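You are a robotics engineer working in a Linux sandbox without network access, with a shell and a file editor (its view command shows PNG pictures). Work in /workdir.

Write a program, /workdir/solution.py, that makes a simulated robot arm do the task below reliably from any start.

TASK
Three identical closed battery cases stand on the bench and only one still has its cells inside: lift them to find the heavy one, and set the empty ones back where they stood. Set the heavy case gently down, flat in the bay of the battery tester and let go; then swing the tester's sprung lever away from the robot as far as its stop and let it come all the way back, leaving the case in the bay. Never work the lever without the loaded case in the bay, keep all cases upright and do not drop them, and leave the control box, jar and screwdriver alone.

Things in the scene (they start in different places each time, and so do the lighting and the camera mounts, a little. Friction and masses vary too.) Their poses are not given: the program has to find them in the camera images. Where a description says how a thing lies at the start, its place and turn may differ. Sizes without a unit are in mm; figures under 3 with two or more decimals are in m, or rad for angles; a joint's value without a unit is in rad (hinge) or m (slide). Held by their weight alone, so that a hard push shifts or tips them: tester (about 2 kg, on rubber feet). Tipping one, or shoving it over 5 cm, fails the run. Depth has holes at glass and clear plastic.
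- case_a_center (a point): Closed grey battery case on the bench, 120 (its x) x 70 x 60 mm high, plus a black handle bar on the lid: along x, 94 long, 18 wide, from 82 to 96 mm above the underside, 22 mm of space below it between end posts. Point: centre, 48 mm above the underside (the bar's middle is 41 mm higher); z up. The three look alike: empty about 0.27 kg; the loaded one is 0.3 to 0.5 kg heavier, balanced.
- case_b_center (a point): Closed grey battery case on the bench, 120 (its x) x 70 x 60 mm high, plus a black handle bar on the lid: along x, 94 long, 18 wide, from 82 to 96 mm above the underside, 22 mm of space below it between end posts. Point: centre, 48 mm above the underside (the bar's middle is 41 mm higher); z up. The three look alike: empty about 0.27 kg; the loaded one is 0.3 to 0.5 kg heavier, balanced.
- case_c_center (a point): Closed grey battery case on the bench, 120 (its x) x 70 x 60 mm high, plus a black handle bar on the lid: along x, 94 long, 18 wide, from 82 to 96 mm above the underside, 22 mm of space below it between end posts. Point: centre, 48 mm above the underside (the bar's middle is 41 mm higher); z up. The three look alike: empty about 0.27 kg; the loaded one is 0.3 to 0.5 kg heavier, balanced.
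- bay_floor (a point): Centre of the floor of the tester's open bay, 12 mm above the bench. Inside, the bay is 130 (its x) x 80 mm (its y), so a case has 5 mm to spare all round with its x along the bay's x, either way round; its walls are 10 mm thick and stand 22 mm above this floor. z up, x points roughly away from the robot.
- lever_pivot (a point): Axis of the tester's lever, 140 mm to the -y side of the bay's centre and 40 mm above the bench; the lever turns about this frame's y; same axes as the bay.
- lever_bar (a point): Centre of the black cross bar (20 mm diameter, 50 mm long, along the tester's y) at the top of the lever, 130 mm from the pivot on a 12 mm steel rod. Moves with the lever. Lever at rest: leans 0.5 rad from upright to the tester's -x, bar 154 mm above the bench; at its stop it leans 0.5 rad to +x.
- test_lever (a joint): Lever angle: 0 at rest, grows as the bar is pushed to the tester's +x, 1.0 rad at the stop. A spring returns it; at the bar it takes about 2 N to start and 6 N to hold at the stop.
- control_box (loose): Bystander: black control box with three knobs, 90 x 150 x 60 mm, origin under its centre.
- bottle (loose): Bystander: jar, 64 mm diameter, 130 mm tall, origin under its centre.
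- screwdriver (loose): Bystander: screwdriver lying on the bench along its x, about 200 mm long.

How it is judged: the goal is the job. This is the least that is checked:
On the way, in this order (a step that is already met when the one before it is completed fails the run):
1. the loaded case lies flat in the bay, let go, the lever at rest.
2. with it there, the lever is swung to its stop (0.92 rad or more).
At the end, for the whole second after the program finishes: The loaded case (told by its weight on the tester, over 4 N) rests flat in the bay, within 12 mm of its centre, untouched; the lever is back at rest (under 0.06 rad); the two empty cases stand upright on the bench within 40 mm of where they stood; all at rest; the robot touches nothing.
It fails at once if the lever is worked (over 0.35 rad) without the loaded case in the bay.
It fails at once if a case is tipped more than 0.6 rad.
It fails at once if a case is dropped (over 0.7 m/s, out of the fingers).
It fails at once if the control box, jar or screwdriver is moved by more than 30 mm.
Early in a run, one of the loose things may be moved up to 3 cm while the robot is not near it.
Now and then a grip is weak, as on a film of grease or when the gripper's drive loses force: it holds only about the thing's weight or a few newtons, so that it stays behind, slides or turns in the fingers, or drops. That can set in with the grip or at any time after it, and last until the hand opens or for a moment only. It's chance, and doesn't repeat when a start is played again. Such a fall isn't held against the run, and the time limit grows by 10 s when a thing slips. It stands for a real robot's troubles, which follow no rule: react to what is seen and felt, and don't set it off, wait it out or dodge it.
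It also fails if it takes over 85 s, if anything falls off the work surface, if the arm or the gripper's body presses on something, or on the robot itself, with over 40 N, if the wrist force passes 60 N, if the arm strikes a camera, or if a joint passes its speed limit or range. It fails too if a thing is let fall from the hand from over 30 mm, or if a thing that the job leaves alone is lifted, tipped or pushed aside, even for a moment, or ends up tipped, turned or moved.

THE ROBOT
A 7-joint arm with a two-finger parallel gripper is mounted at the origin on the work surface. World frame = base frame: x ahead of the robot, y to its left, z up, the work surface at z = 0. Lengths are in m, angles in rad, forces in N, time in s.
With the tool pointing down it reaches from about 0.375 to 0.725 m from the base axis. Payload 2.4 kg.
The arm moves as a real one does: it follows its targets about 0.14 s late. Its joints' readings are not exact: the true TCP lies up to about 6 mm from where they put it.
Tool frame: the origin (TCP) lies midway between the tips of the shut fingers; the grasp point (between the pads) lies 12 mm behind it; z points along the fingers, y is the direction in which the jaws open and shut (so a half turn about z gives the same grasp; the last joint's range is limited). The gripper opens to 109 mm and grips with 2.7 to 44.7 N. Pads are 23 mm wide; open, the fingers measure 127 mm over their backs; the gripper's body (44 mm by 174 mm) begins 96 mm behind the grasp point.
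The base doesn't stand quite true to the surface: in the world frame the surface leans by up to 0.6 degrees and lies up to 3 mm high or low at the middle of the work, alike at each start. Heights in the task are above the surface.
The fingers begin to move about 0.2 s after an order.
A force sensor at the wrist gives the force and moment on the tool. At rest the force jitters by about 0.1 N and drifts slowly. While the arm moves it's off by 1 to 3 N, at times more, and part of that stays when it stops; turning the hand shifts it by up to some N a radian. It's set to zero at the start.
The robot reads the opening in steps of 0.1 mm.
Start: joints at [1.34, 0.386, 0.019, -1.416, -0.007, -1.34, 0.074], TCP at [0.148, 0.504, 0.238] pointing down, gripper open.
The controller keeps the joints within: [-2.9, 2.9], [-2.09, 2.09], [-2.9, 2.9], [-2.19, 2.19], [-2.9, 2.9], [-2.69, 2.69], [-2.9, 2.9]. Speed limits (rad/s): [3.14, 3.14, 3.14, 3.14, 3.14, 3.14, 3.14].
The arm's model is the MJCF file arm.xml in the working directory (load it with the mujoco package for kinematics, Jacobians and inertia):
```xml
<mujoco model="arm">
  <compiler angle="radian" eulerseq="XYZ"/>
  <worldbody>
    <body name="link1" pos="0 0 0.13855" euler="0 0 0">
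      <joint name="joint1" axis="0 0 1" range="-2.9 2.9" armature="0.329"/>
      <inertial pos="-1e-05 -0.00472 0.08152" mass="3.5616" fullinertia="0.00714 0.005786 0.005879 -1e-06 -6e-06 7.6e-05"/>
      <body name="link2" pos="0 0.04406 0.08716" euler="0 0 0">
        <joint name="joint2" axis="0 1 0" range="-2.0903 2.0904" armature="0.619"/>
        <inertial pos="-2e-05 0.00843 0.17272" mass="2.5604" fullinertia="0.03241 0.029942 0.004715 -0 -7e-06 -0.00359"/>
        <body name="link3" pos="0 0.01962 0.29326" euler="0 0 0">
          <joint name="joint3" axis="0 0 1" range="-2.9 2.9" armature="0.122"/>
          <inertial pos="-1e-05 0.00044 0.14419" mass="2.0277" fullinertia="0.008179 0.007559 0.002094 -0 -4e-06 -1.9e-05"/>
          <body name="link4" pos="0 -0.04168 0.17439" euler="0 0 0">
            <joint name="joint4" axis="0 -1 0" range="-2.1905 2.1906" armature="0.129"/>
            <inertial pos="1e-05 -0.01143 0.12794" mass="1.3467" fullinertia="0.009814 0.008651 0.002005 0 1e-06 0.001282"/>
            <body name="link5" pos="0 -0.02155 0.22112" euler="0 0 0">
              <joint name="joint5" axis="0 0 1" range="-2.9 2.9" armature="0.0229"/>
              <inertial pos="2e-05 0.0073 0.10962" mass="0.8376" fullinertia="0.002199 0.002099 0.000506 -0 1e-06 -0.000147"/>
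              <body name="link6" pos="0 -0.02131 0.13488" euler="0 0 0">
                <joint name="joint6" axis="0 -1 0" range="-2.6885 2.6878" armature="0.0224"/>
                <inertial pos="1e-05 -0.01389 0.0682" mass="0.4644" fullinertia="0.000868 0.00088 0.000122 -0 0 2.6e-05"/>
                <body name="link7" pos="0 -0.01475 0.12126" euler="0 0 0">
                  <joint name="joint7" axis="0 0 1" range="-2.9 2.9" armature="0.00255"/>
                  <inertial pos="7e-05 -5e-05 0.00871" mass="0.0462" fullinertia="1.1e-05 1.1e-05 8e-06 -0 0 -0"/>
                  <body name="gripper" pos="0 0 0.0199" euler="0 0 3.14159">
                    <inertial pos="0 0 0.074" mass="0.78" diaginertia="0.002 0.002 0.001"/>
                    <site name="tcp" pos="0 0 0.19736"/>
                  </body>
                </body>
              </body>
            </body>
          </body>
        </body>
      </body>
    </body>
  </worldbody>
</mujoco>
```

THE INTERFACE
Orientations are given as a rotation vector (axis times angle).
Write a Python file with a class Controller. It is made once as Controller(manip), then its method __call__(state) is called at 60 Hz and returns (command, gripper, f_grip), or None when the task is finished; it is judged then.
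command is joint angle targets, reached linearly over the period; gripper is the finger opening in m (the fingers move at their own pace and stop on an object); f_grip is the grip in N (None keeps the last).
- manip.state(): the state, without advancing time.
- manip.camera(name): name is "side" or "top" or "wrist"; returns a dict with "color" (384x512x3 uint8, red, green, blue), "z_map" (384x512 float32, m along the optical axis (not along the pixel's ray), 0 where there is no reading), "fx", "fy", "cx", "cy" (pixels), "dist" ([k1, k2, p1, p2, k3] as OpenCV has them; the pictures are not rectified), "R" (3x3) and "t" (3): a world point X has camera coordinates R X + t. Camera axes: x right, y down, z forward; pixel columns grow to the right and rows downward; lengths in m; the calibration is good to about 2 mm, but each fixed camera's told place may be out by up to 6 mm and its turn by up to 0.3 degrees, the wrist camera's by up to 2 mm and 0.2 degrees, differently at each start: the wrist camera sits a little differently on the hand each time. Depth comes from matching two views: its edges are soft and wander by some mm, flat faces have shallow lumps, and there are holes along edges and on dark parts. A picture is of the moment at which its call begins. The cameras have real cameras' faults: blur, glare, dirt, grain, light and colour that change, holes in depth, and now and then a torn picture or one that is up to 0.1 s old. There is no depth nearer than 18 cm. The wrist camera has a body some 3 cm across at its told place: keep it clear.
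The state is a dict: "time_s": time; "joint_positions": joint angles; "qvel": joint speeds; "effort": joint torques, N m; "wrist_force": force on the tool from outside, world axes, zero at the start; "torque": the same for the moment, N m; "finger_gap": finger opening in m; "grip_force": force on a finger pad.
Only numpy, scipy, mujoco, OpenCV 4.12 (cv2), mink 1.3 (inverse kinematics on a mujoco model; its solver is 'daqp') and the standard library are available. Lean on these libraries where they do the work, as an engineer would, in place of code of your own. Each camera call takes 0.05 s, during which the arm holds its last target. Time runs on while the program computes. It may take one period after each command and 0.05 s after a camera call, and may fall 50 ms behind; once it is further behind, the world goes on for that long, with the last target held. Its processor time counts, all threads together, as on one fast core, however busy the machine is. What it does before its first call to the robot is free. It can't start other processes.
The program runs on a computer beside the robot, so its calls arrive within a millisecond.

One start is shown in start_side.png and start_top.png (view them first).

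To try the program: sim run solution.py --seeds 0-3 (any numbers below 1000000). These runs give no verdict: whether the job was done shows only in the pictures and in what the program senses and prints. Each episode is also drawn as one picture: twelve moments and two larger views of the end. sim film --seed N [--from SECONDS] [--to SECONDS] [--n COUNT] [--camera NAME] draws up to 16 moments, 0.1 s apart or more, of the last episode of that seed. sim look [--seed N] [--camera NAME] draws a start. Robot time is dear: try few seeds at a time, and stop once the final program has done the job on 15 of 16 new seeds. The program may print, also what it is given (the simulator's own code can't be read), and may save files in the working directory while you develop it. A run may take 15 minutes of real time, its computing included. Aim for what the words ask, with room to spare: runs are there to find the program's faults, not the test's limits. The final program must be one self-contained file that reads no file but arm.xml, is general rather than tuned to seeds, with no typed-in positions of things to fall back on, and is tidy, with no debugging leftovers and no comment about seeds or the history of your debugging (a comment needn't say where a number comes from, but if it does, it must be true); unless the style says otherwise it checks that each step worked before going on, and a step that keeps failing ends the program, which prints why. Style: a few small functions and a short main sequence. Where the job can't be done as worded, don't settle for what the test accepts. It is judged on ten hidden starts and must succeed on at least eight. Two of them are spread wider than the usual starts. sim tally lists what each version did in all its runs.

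View /workdir/start_side.png

View /workdir/start_top.png

```bash
cd /workdir; ls -la; cat arm.xml | head -5; sim --help; sim run --help; sim look --help; sim film --help; nproc; python -V
```

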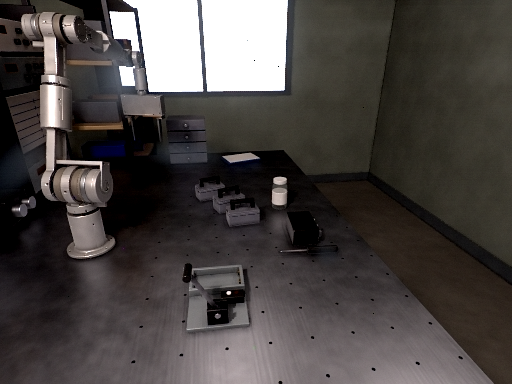

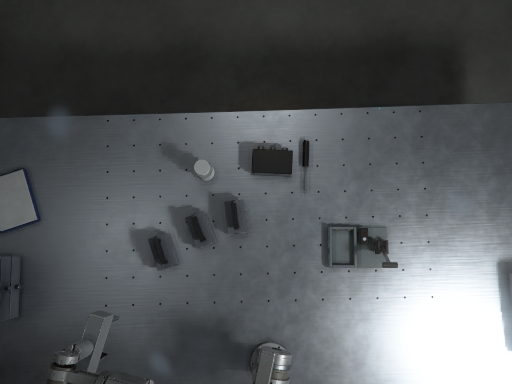

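```text
total 440
drwxr-xr-x  3 agent agent   4096 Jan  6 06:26 .
drwxr-xr-x 23 root  root    4096 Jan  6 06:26 ..
-rw-r--r--  1 agent agent   2414 Jan  1  1970 arm.xml
drwxr-xr-x  2 agent agent   4096 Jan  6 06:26 pics
-rw-r--r--  1 agent agent 247640 Jan  1  1970 start_side.png
-rw-r--r--  1 agent agent 180531 Jan  1  1970 start_top.png
<mujoco model="arm">
  <compiler angle="radian" eulerseq="XYZ"/>
  <worldbody>
    <body name="link1" pos="0 0 0.13855" euler="0 0 0">
      <joint name="joint1" axis="0 0 1" range="-2.9 2.9" armature="0.329"/>
usage: sim [-h] {run,look,film,tally} ...

positional arguments:
  {run,look,film,tally}

options:
  -h, --help            show this help message and exit
usage: sim run [-h] [--seeds SEEDS] [--film] program

positional arguments:
  program

options:
  -h, --help     show this help message and exit
  --seeds SEEDS
  --film
usage: sim look [-h] [--seed SEED] [--camera CAMERA]

options:
  -h, --help       show this help message and exit
  --seed SEED
  --camera CAMERA
usage: sim film [-h] [--seed SEED] [--from START] [--to STOP] [--n N]
                [--camera CAMERA]

options:
  -h, --help       show this help message and exit
  --seed SEED
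  --from START
  --to STOP
  --n N
  --camera CAMERA
4
Python 3.13.15
```

```bash
cd /workdir; for s in 1 2 3 4 5 6; do sim look --seed $s --camera top; done; sim look --seed 1 --camera wrist; ls pics; sim tally
```

```text
picture: /workdir/pics/look_1.png
picture: /workdir/pics/look_2.png
picture: /workdir/pics/look_3.png
picture: /workdir/pics/look_4.png
picture: /workdir/pics/look_5.png
picture: /workdir/pics/look_6.png
picture: /workdir/pics/look_7.png
look_1.png
look_2.png
look_3.png
look_4.png
look_5.png
look_6.png
look_7.png
no runs yet
```

```bash
cd /workdir; python -c "
import cv2,numpy as np
im=[cv2.imread(f'pics/look_{i}.png') for i in range(1,7)]
print(im[0].shape)
cv2.imwrite('m.png',np.vstack([np.hstack(im[:3]),np.hstack(im[3:])]))"
```

View /workdir/m.png

View /workdir/pics/look_7.png

```text
(384, 512, 3)
```

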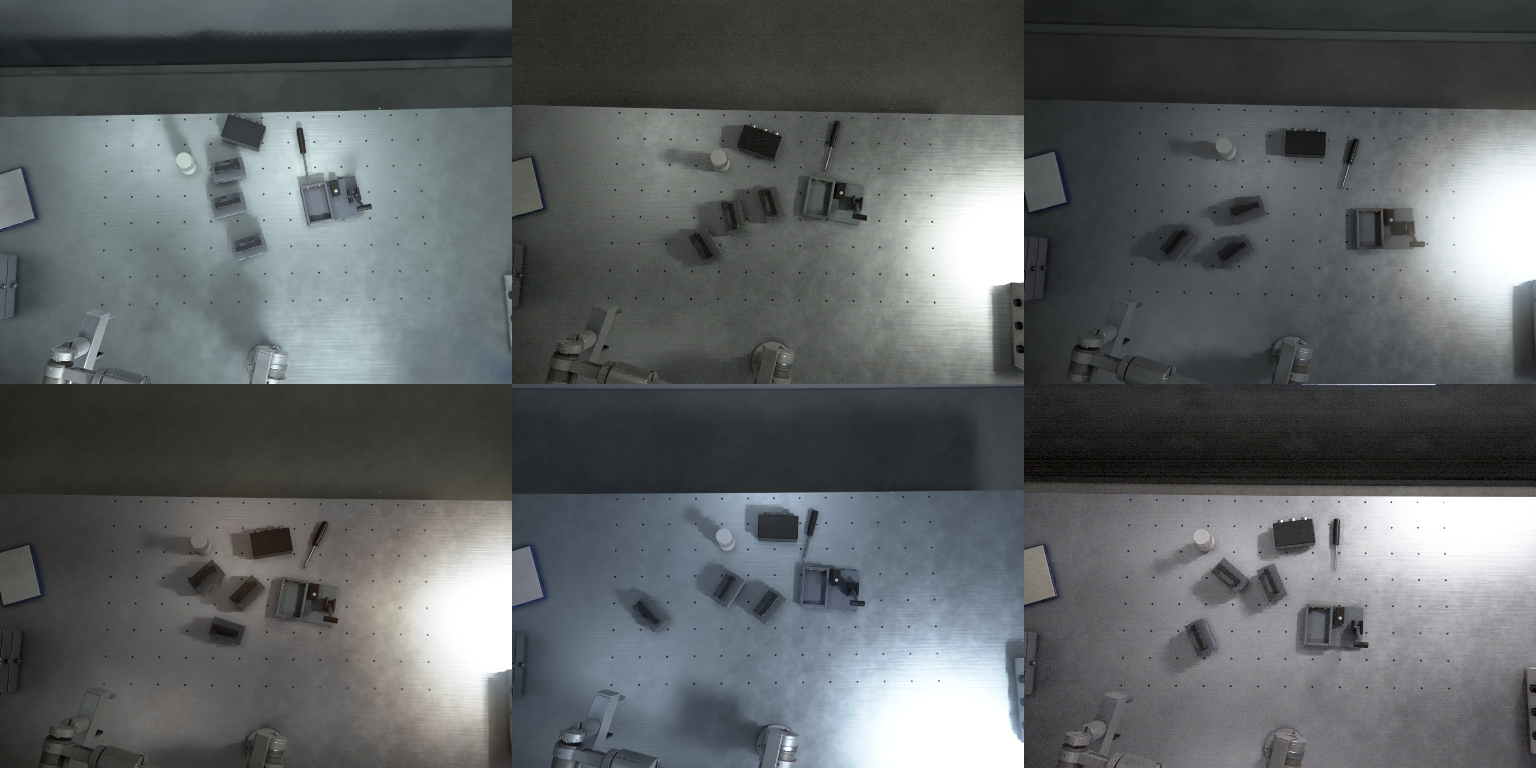

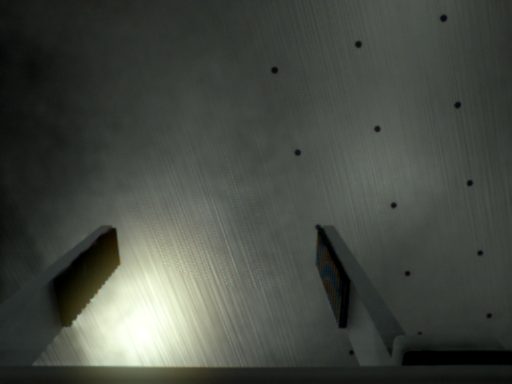

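```bash
cd /workdir; mkdir -p data; cat > grab0.py <<'E'
import pickle,time,numpy as np
class Controller:
    def __init__(s,m): s.m=m
    def __call__(s,st):
        d={n:s.m.camera(n) for n in('top','side','wrist')}
        d['top2']=s.m.camera('top');d['st']=st
        pickle.dump(d,open(f'/workdir/data/g0_{time.time_ns()}.pkl','wb'))
        print(st)
        for n in('top','side','wrist'):
            print(n,{k:v for k,v in d[n].items() if k not in('color','z_map')}, -np.array(d[n]['R']).T@d[n]['t'])
        return None
E
sim run grab0.py --seeds 1-4; ls data
```

```text
seed 1: ran (1.5 s)
  peaks (forces smoothed over 0.04 s; joint_speed as a share of its limit): {'wrist_N': 0.06, 'joint_speed': 0.0}
  printed:
    {'time_s': 0.0, 'joint_positions': array([ 1.34231626,  0.38574017,  0.02196931, -1.41638789, -0.00470134,
           -1.34178409,  0.07572099]), 'qvel': array([-0.00105704, -0.00026053,  0.00112463,  0.00149409, -0.0002293 ,
            0.00048107,  0.00118314]), 'effort': array([ -0.19806668, -23.77572519,  -0.96983518,  10.52500333,
            -0.33569908,   0.12558753,   0.04792035]), 'wrist_force': array([0., 0., 0.]), 'torque': array([ 0.00522929, -0.01196437,  0.00353978]), 'grip_force': 0.0, 'finger_gap': 0.10891400000000001}
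    top {'fx': 480.72, 'fy': 480.72, 'cx': 265.18, 'cy': 201.26, 'dist': array([0.0297, 0.    , 0.    , 0.    , 0.    ]), 'R': array([[-2.00311479e-02, -9.99799086e-01, -7.35059576e-04],
           [-9.91257356e-01,  1.99559021e-02, -1.30424751e-01],
           [ 1.30413215e-01, -1.88392426e-03, -9.91457939e-01]]), 't': array([0.01677379, 0.58037178, 1.74402812])} [0.34818948 0.00847419 1.8048377 ]
    side {'fx': 327.36, 'fy': 327.36, 'cx': 257.98, 'cy': 202.62, 'dist': array([0.0384, 0.    , 0.    , 0.    , 0.    ]), 'R': array([[ 0.9806722 , -0.19360604, -0.02826206],
           [-0.10742297, -0.41204807, -0.90480755],
           [ 0.16353088,  0.8903556 , -0.42488182]]), 't': array([-0.56196862,  0.15929989,  1.09651973])} [ 0.38890464 -1.01945379  0.59414465]
    wrist {'fx': 349.09866666666665, 'fy': 350.1333333333333, 'cx': 255.5, 'cy': 191.5, 'dist': array([-0.07777,  0.055  ,  0.     ,  0.     ,  0.     ]), 'R': array([[ 0.96023614, -0.27917041, -0.0032319 ],
           [-0.26859324, -0.92688994,  0.26216925],
           [-0.07618551, -0.25087632, -0.9650165 ]]), 't': array([-0.0178335 ,  0.47217374,  0.55752013])} [0.186422   0.5725431  0.41416906]
seed 2: ran (1.5 s)
  peaks (forces smoothed over 0.04 s; joint_speed as a share of its limit): {'wrist_N': 0.06, 'joint_speed': 0.0}
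  printed:
    {'time_s': 0.0, 'joint_positions': array([ 1.34233572,  0.38574067,  0.02197861, -1.41637485, -0.00471707,
           -1.34177248,  0.07573062]), 'qvel': array([ 0.00070364,  0.00021505,  0.000552  , -0.00040604, -0.00037645,
           -0.00012712,  0.00081468]), 'effort': array([-2.04770940e-01, -2.38160957e+01, -1.03556979e+00,  1.04721679e+01,
           -3.62828362e-01,  1.11680350e-01,  1.03547441e-03]), 'wrist_force': array([0., 0., 0.]), 'torque': array([ 0.00131698,  0.00687076, -0.00374207]), 'grip_force': 0.0, 'finger_gap': 0.10891400000000001}
    top {'fx': 480.72, 'fy': 480.72, 'cx': 265.18, 'cy': 201.26, 'dist': array([0.0297, 0.    , 0.    , 0.    , 0.    ]), 'R': array([[ 0.01460842, -0.99963576,  0.02269223],
           [-0.99156654, -0.01740579, -0.12842445],
           [ 0.12877265, -0.02062478, -0.99145964]]), 't': array([-0.0208858 ,  0.58950214,  1.74878739])} [0.35963971 0.02545092 1.81003256]
    side {'fx': 327.36, 'fy': 327.36, 'cx': 257.98, 'cy': 202.62, 'dist': array([0.0384, 0.    , 0.    , 0.    , 0.    ]), 'R': array([[ 0.98115191, -0.19300438,  0.00949991],
           [-0.07747466, -0.43793369, -0.89566275],
           [ 0.17702716,  0.87804521, -0.44463243]]), 't': array([-0.57983702,  0.13679395,  1.09724353])} [ 0.38526436 -1.01543383  0.6158997 ]
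    wrist {'fx': 349.09866666666665, 'fy': 350.1333333333333, 'cx': 255.5, 'cy': 191.5, 'dist': array([-0.07777,  0.055  ,  0.     ,  0.     ,  0.     ]), 'R': array([[ 0.96023614, -0.27917041, -0.0032319 ],
           [-0.26859324, -0.92688994,  0.26216925],
           [-0.07618551, -0.25087632, -0.9650165 ]]), 't': array([-0.01783046,  0.47217428,  0.55751887])} [0.18641913 0.57254413 0.4141677 ]
seed 3: ran (1.5 s)
  peaks (forces smoothed over 0.04 s; joint_speed as a share of its limit): {'wrist_N': 0.06, 'joint_speed': 0.0}
  printed:
    {'time_s': 0.0, 'joint_positions': array([ 1.3423217 ,  0.38573807,  0.02196417, -1.41637649, -0.00468188,
           -1.3417917 ,  0.07573518]), 'qvel': array([ 8.14592338e-05,  4.50292049e-04, -3.97542206e-04, -1.28515782e-04,
           -9.53925286e-04, -1.14894543e-03,  6.59244110e-04]), 'effort': array([ -0.16011772, -23.79731385,  -1.01260726,  10.43200121,
            -0.36397181,   0.13720862,   0.05709958]), 'wrist_force': array([0., 0., 0.]), 'torque': array([-0.00348032, -0.00483827, -0.00739856]), 'grip_force': 0.0, 'finger_gap': 0.10891400000000001}
    top {'fx': 480.72, 'fy': 480.72, 'cx': 265.18, 'cy': 201.26, 'dist': array([0.0297, 0.    , 0.    , 0.    , 0.    ]), 'R': array([[ 2.32899070e-02, -9.99728499e-01,  7.13677574e-04],
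           [-9.93972090e-01, -2.32322911e-02, -1.07143572e-01],
           [ 1.07131063e-01,  1.78598824e-03, -9.94243303e-01]]), 't': array([-1.31790202e-03,  5.64660427e-01,  1.76059423e+00])} [0.37267307 0.00865641 1.8109597 ]
    side {'fx': 327.36, 'fy': 327.36, 'cx': 257.98, 'cy': 202.62, 'dist': array([0.0384, 0.    , 0.    , 0.    , 0.    ]), 'R': array([[ 0.98183174, -0.18960849,  0.0074195 ],
           [-0.07193162, -0.40808967, -0.91010365],
           [ 0.1755912 ,  0.89303496, -0.41431424]]), 't': array([-0.55793736,  0.14264758,  1.07768184])} [ 0.36883004 -1.00998422  0.58046263]
    wrist {'fx': 349.09866666666665, 'fy': 350.1333333333333, 'cx': 255.5, 'cy': 191.5, 'dist': array([-0.07777,  0.055  ,  0.     ,  0.     ,  0.     ]), 'R': array([[ 0.96023614, -0.27917041, -0.0032319 ],
           [-0.26859324, -0.92688994,  0.26216925],
           [-0.07618551, -0.25087632, -0.9650165 ]]), 't': array([-0.01783432,  0.47217418,  0.55752069])} [0.18642295 0.57254342 0.41416948]
seed 4: ran (1.5 s)
  peaks (forces smoothed over 0.04 s; joint_speed as a share of its limit): {'wrist_N': 0.06, 'joint_speed': 0.0}
  printed:
    {'time_s': 0.0, 'joint_positions': array([ 1.34231967,  0.38574078,  0.02197453, -1.4163649 , -0.00469832,
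           -1.34179269,  0.0757038 ]), 'qvel': array([-0.00038402, -0.00073886, -0.00070953,  0.00074405, -0.00049677,
           -0.00066246,  0.00065615]), 'effort': array([-1.88987227e-01, -2.38516906e+01, -1.02867972e+00,  1.04802337e+01,
           -3.83979783e-01,  1.69581789e-01, -9.61916542e-03]), 'wrist_force': array([0., 0., 0.]), 'torque': array([ 0.0137422 , -0.00987022,  0.01475756]), 'grip_force': 0.0, 'finger_gap': 0.10891400000000001}
    top {'fx': 480.72, 'fy': 480.72, 'cx': 265.18, 'cy': 201.26, 'dist': array([0.0297, 0.    , 0.    , 0.    , 0.    ]), 'R': array([[ 0.01193038, -0.99991678, -0.00490908],
           [-0.99118242, -0.01117796, -0.13203209],
           [ 0.13196623,  0.00644099, -0.99123329]]), 't': array([9.57752926e-05, 5.84878304e-01, 1.74636244e+00])} [ 0.34925909 -0.00461479  1.80827575]
    side {'fx': 327.36, 'fy': 327.36, 'cx': 257.98, 'cy': 202.62, 'dist': array([0.0384, 0.    , 0.    , 0.    , 0.    ]), 'R': array([[ 0.99004303, -0.14074629, -0.00229916],
           [-0.06193063, -0.42085104, -0.90501326],
           [ 0.12640966,  0.89614445, -0.42537715]]), 't': array([-0.54646375,  0.13553452,  1.14564633])} [ 0.4045956  -1.04653751  0.6087359 ]
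    wrist {'fx': 349.09866666666665, 'fy': 350.1333333333333, 'cx': 255.5, 'cy': 191.5, 'dist': array([-0.07777,  0.055  ,  0.     ,  0.     ,  0.     ]), 'R': array([[ 0.96023614, -0.27917041, -0.0032319 ],
           [-0.26859324, -0.92688994,  0.26216925],
           [-0.07618551, -0.25087632, -0.9650165 ]]), 't': array([-0.01783347,  0.47217344,  0.55752001])} [0.18642188 0.57254281 0.41416902]
4 run
g0_1799216854914640380.pkl
g0_1799216854929254939.pkl
g0_1799216855041891962.pkl
g0_1799216855112386328.pkl
```

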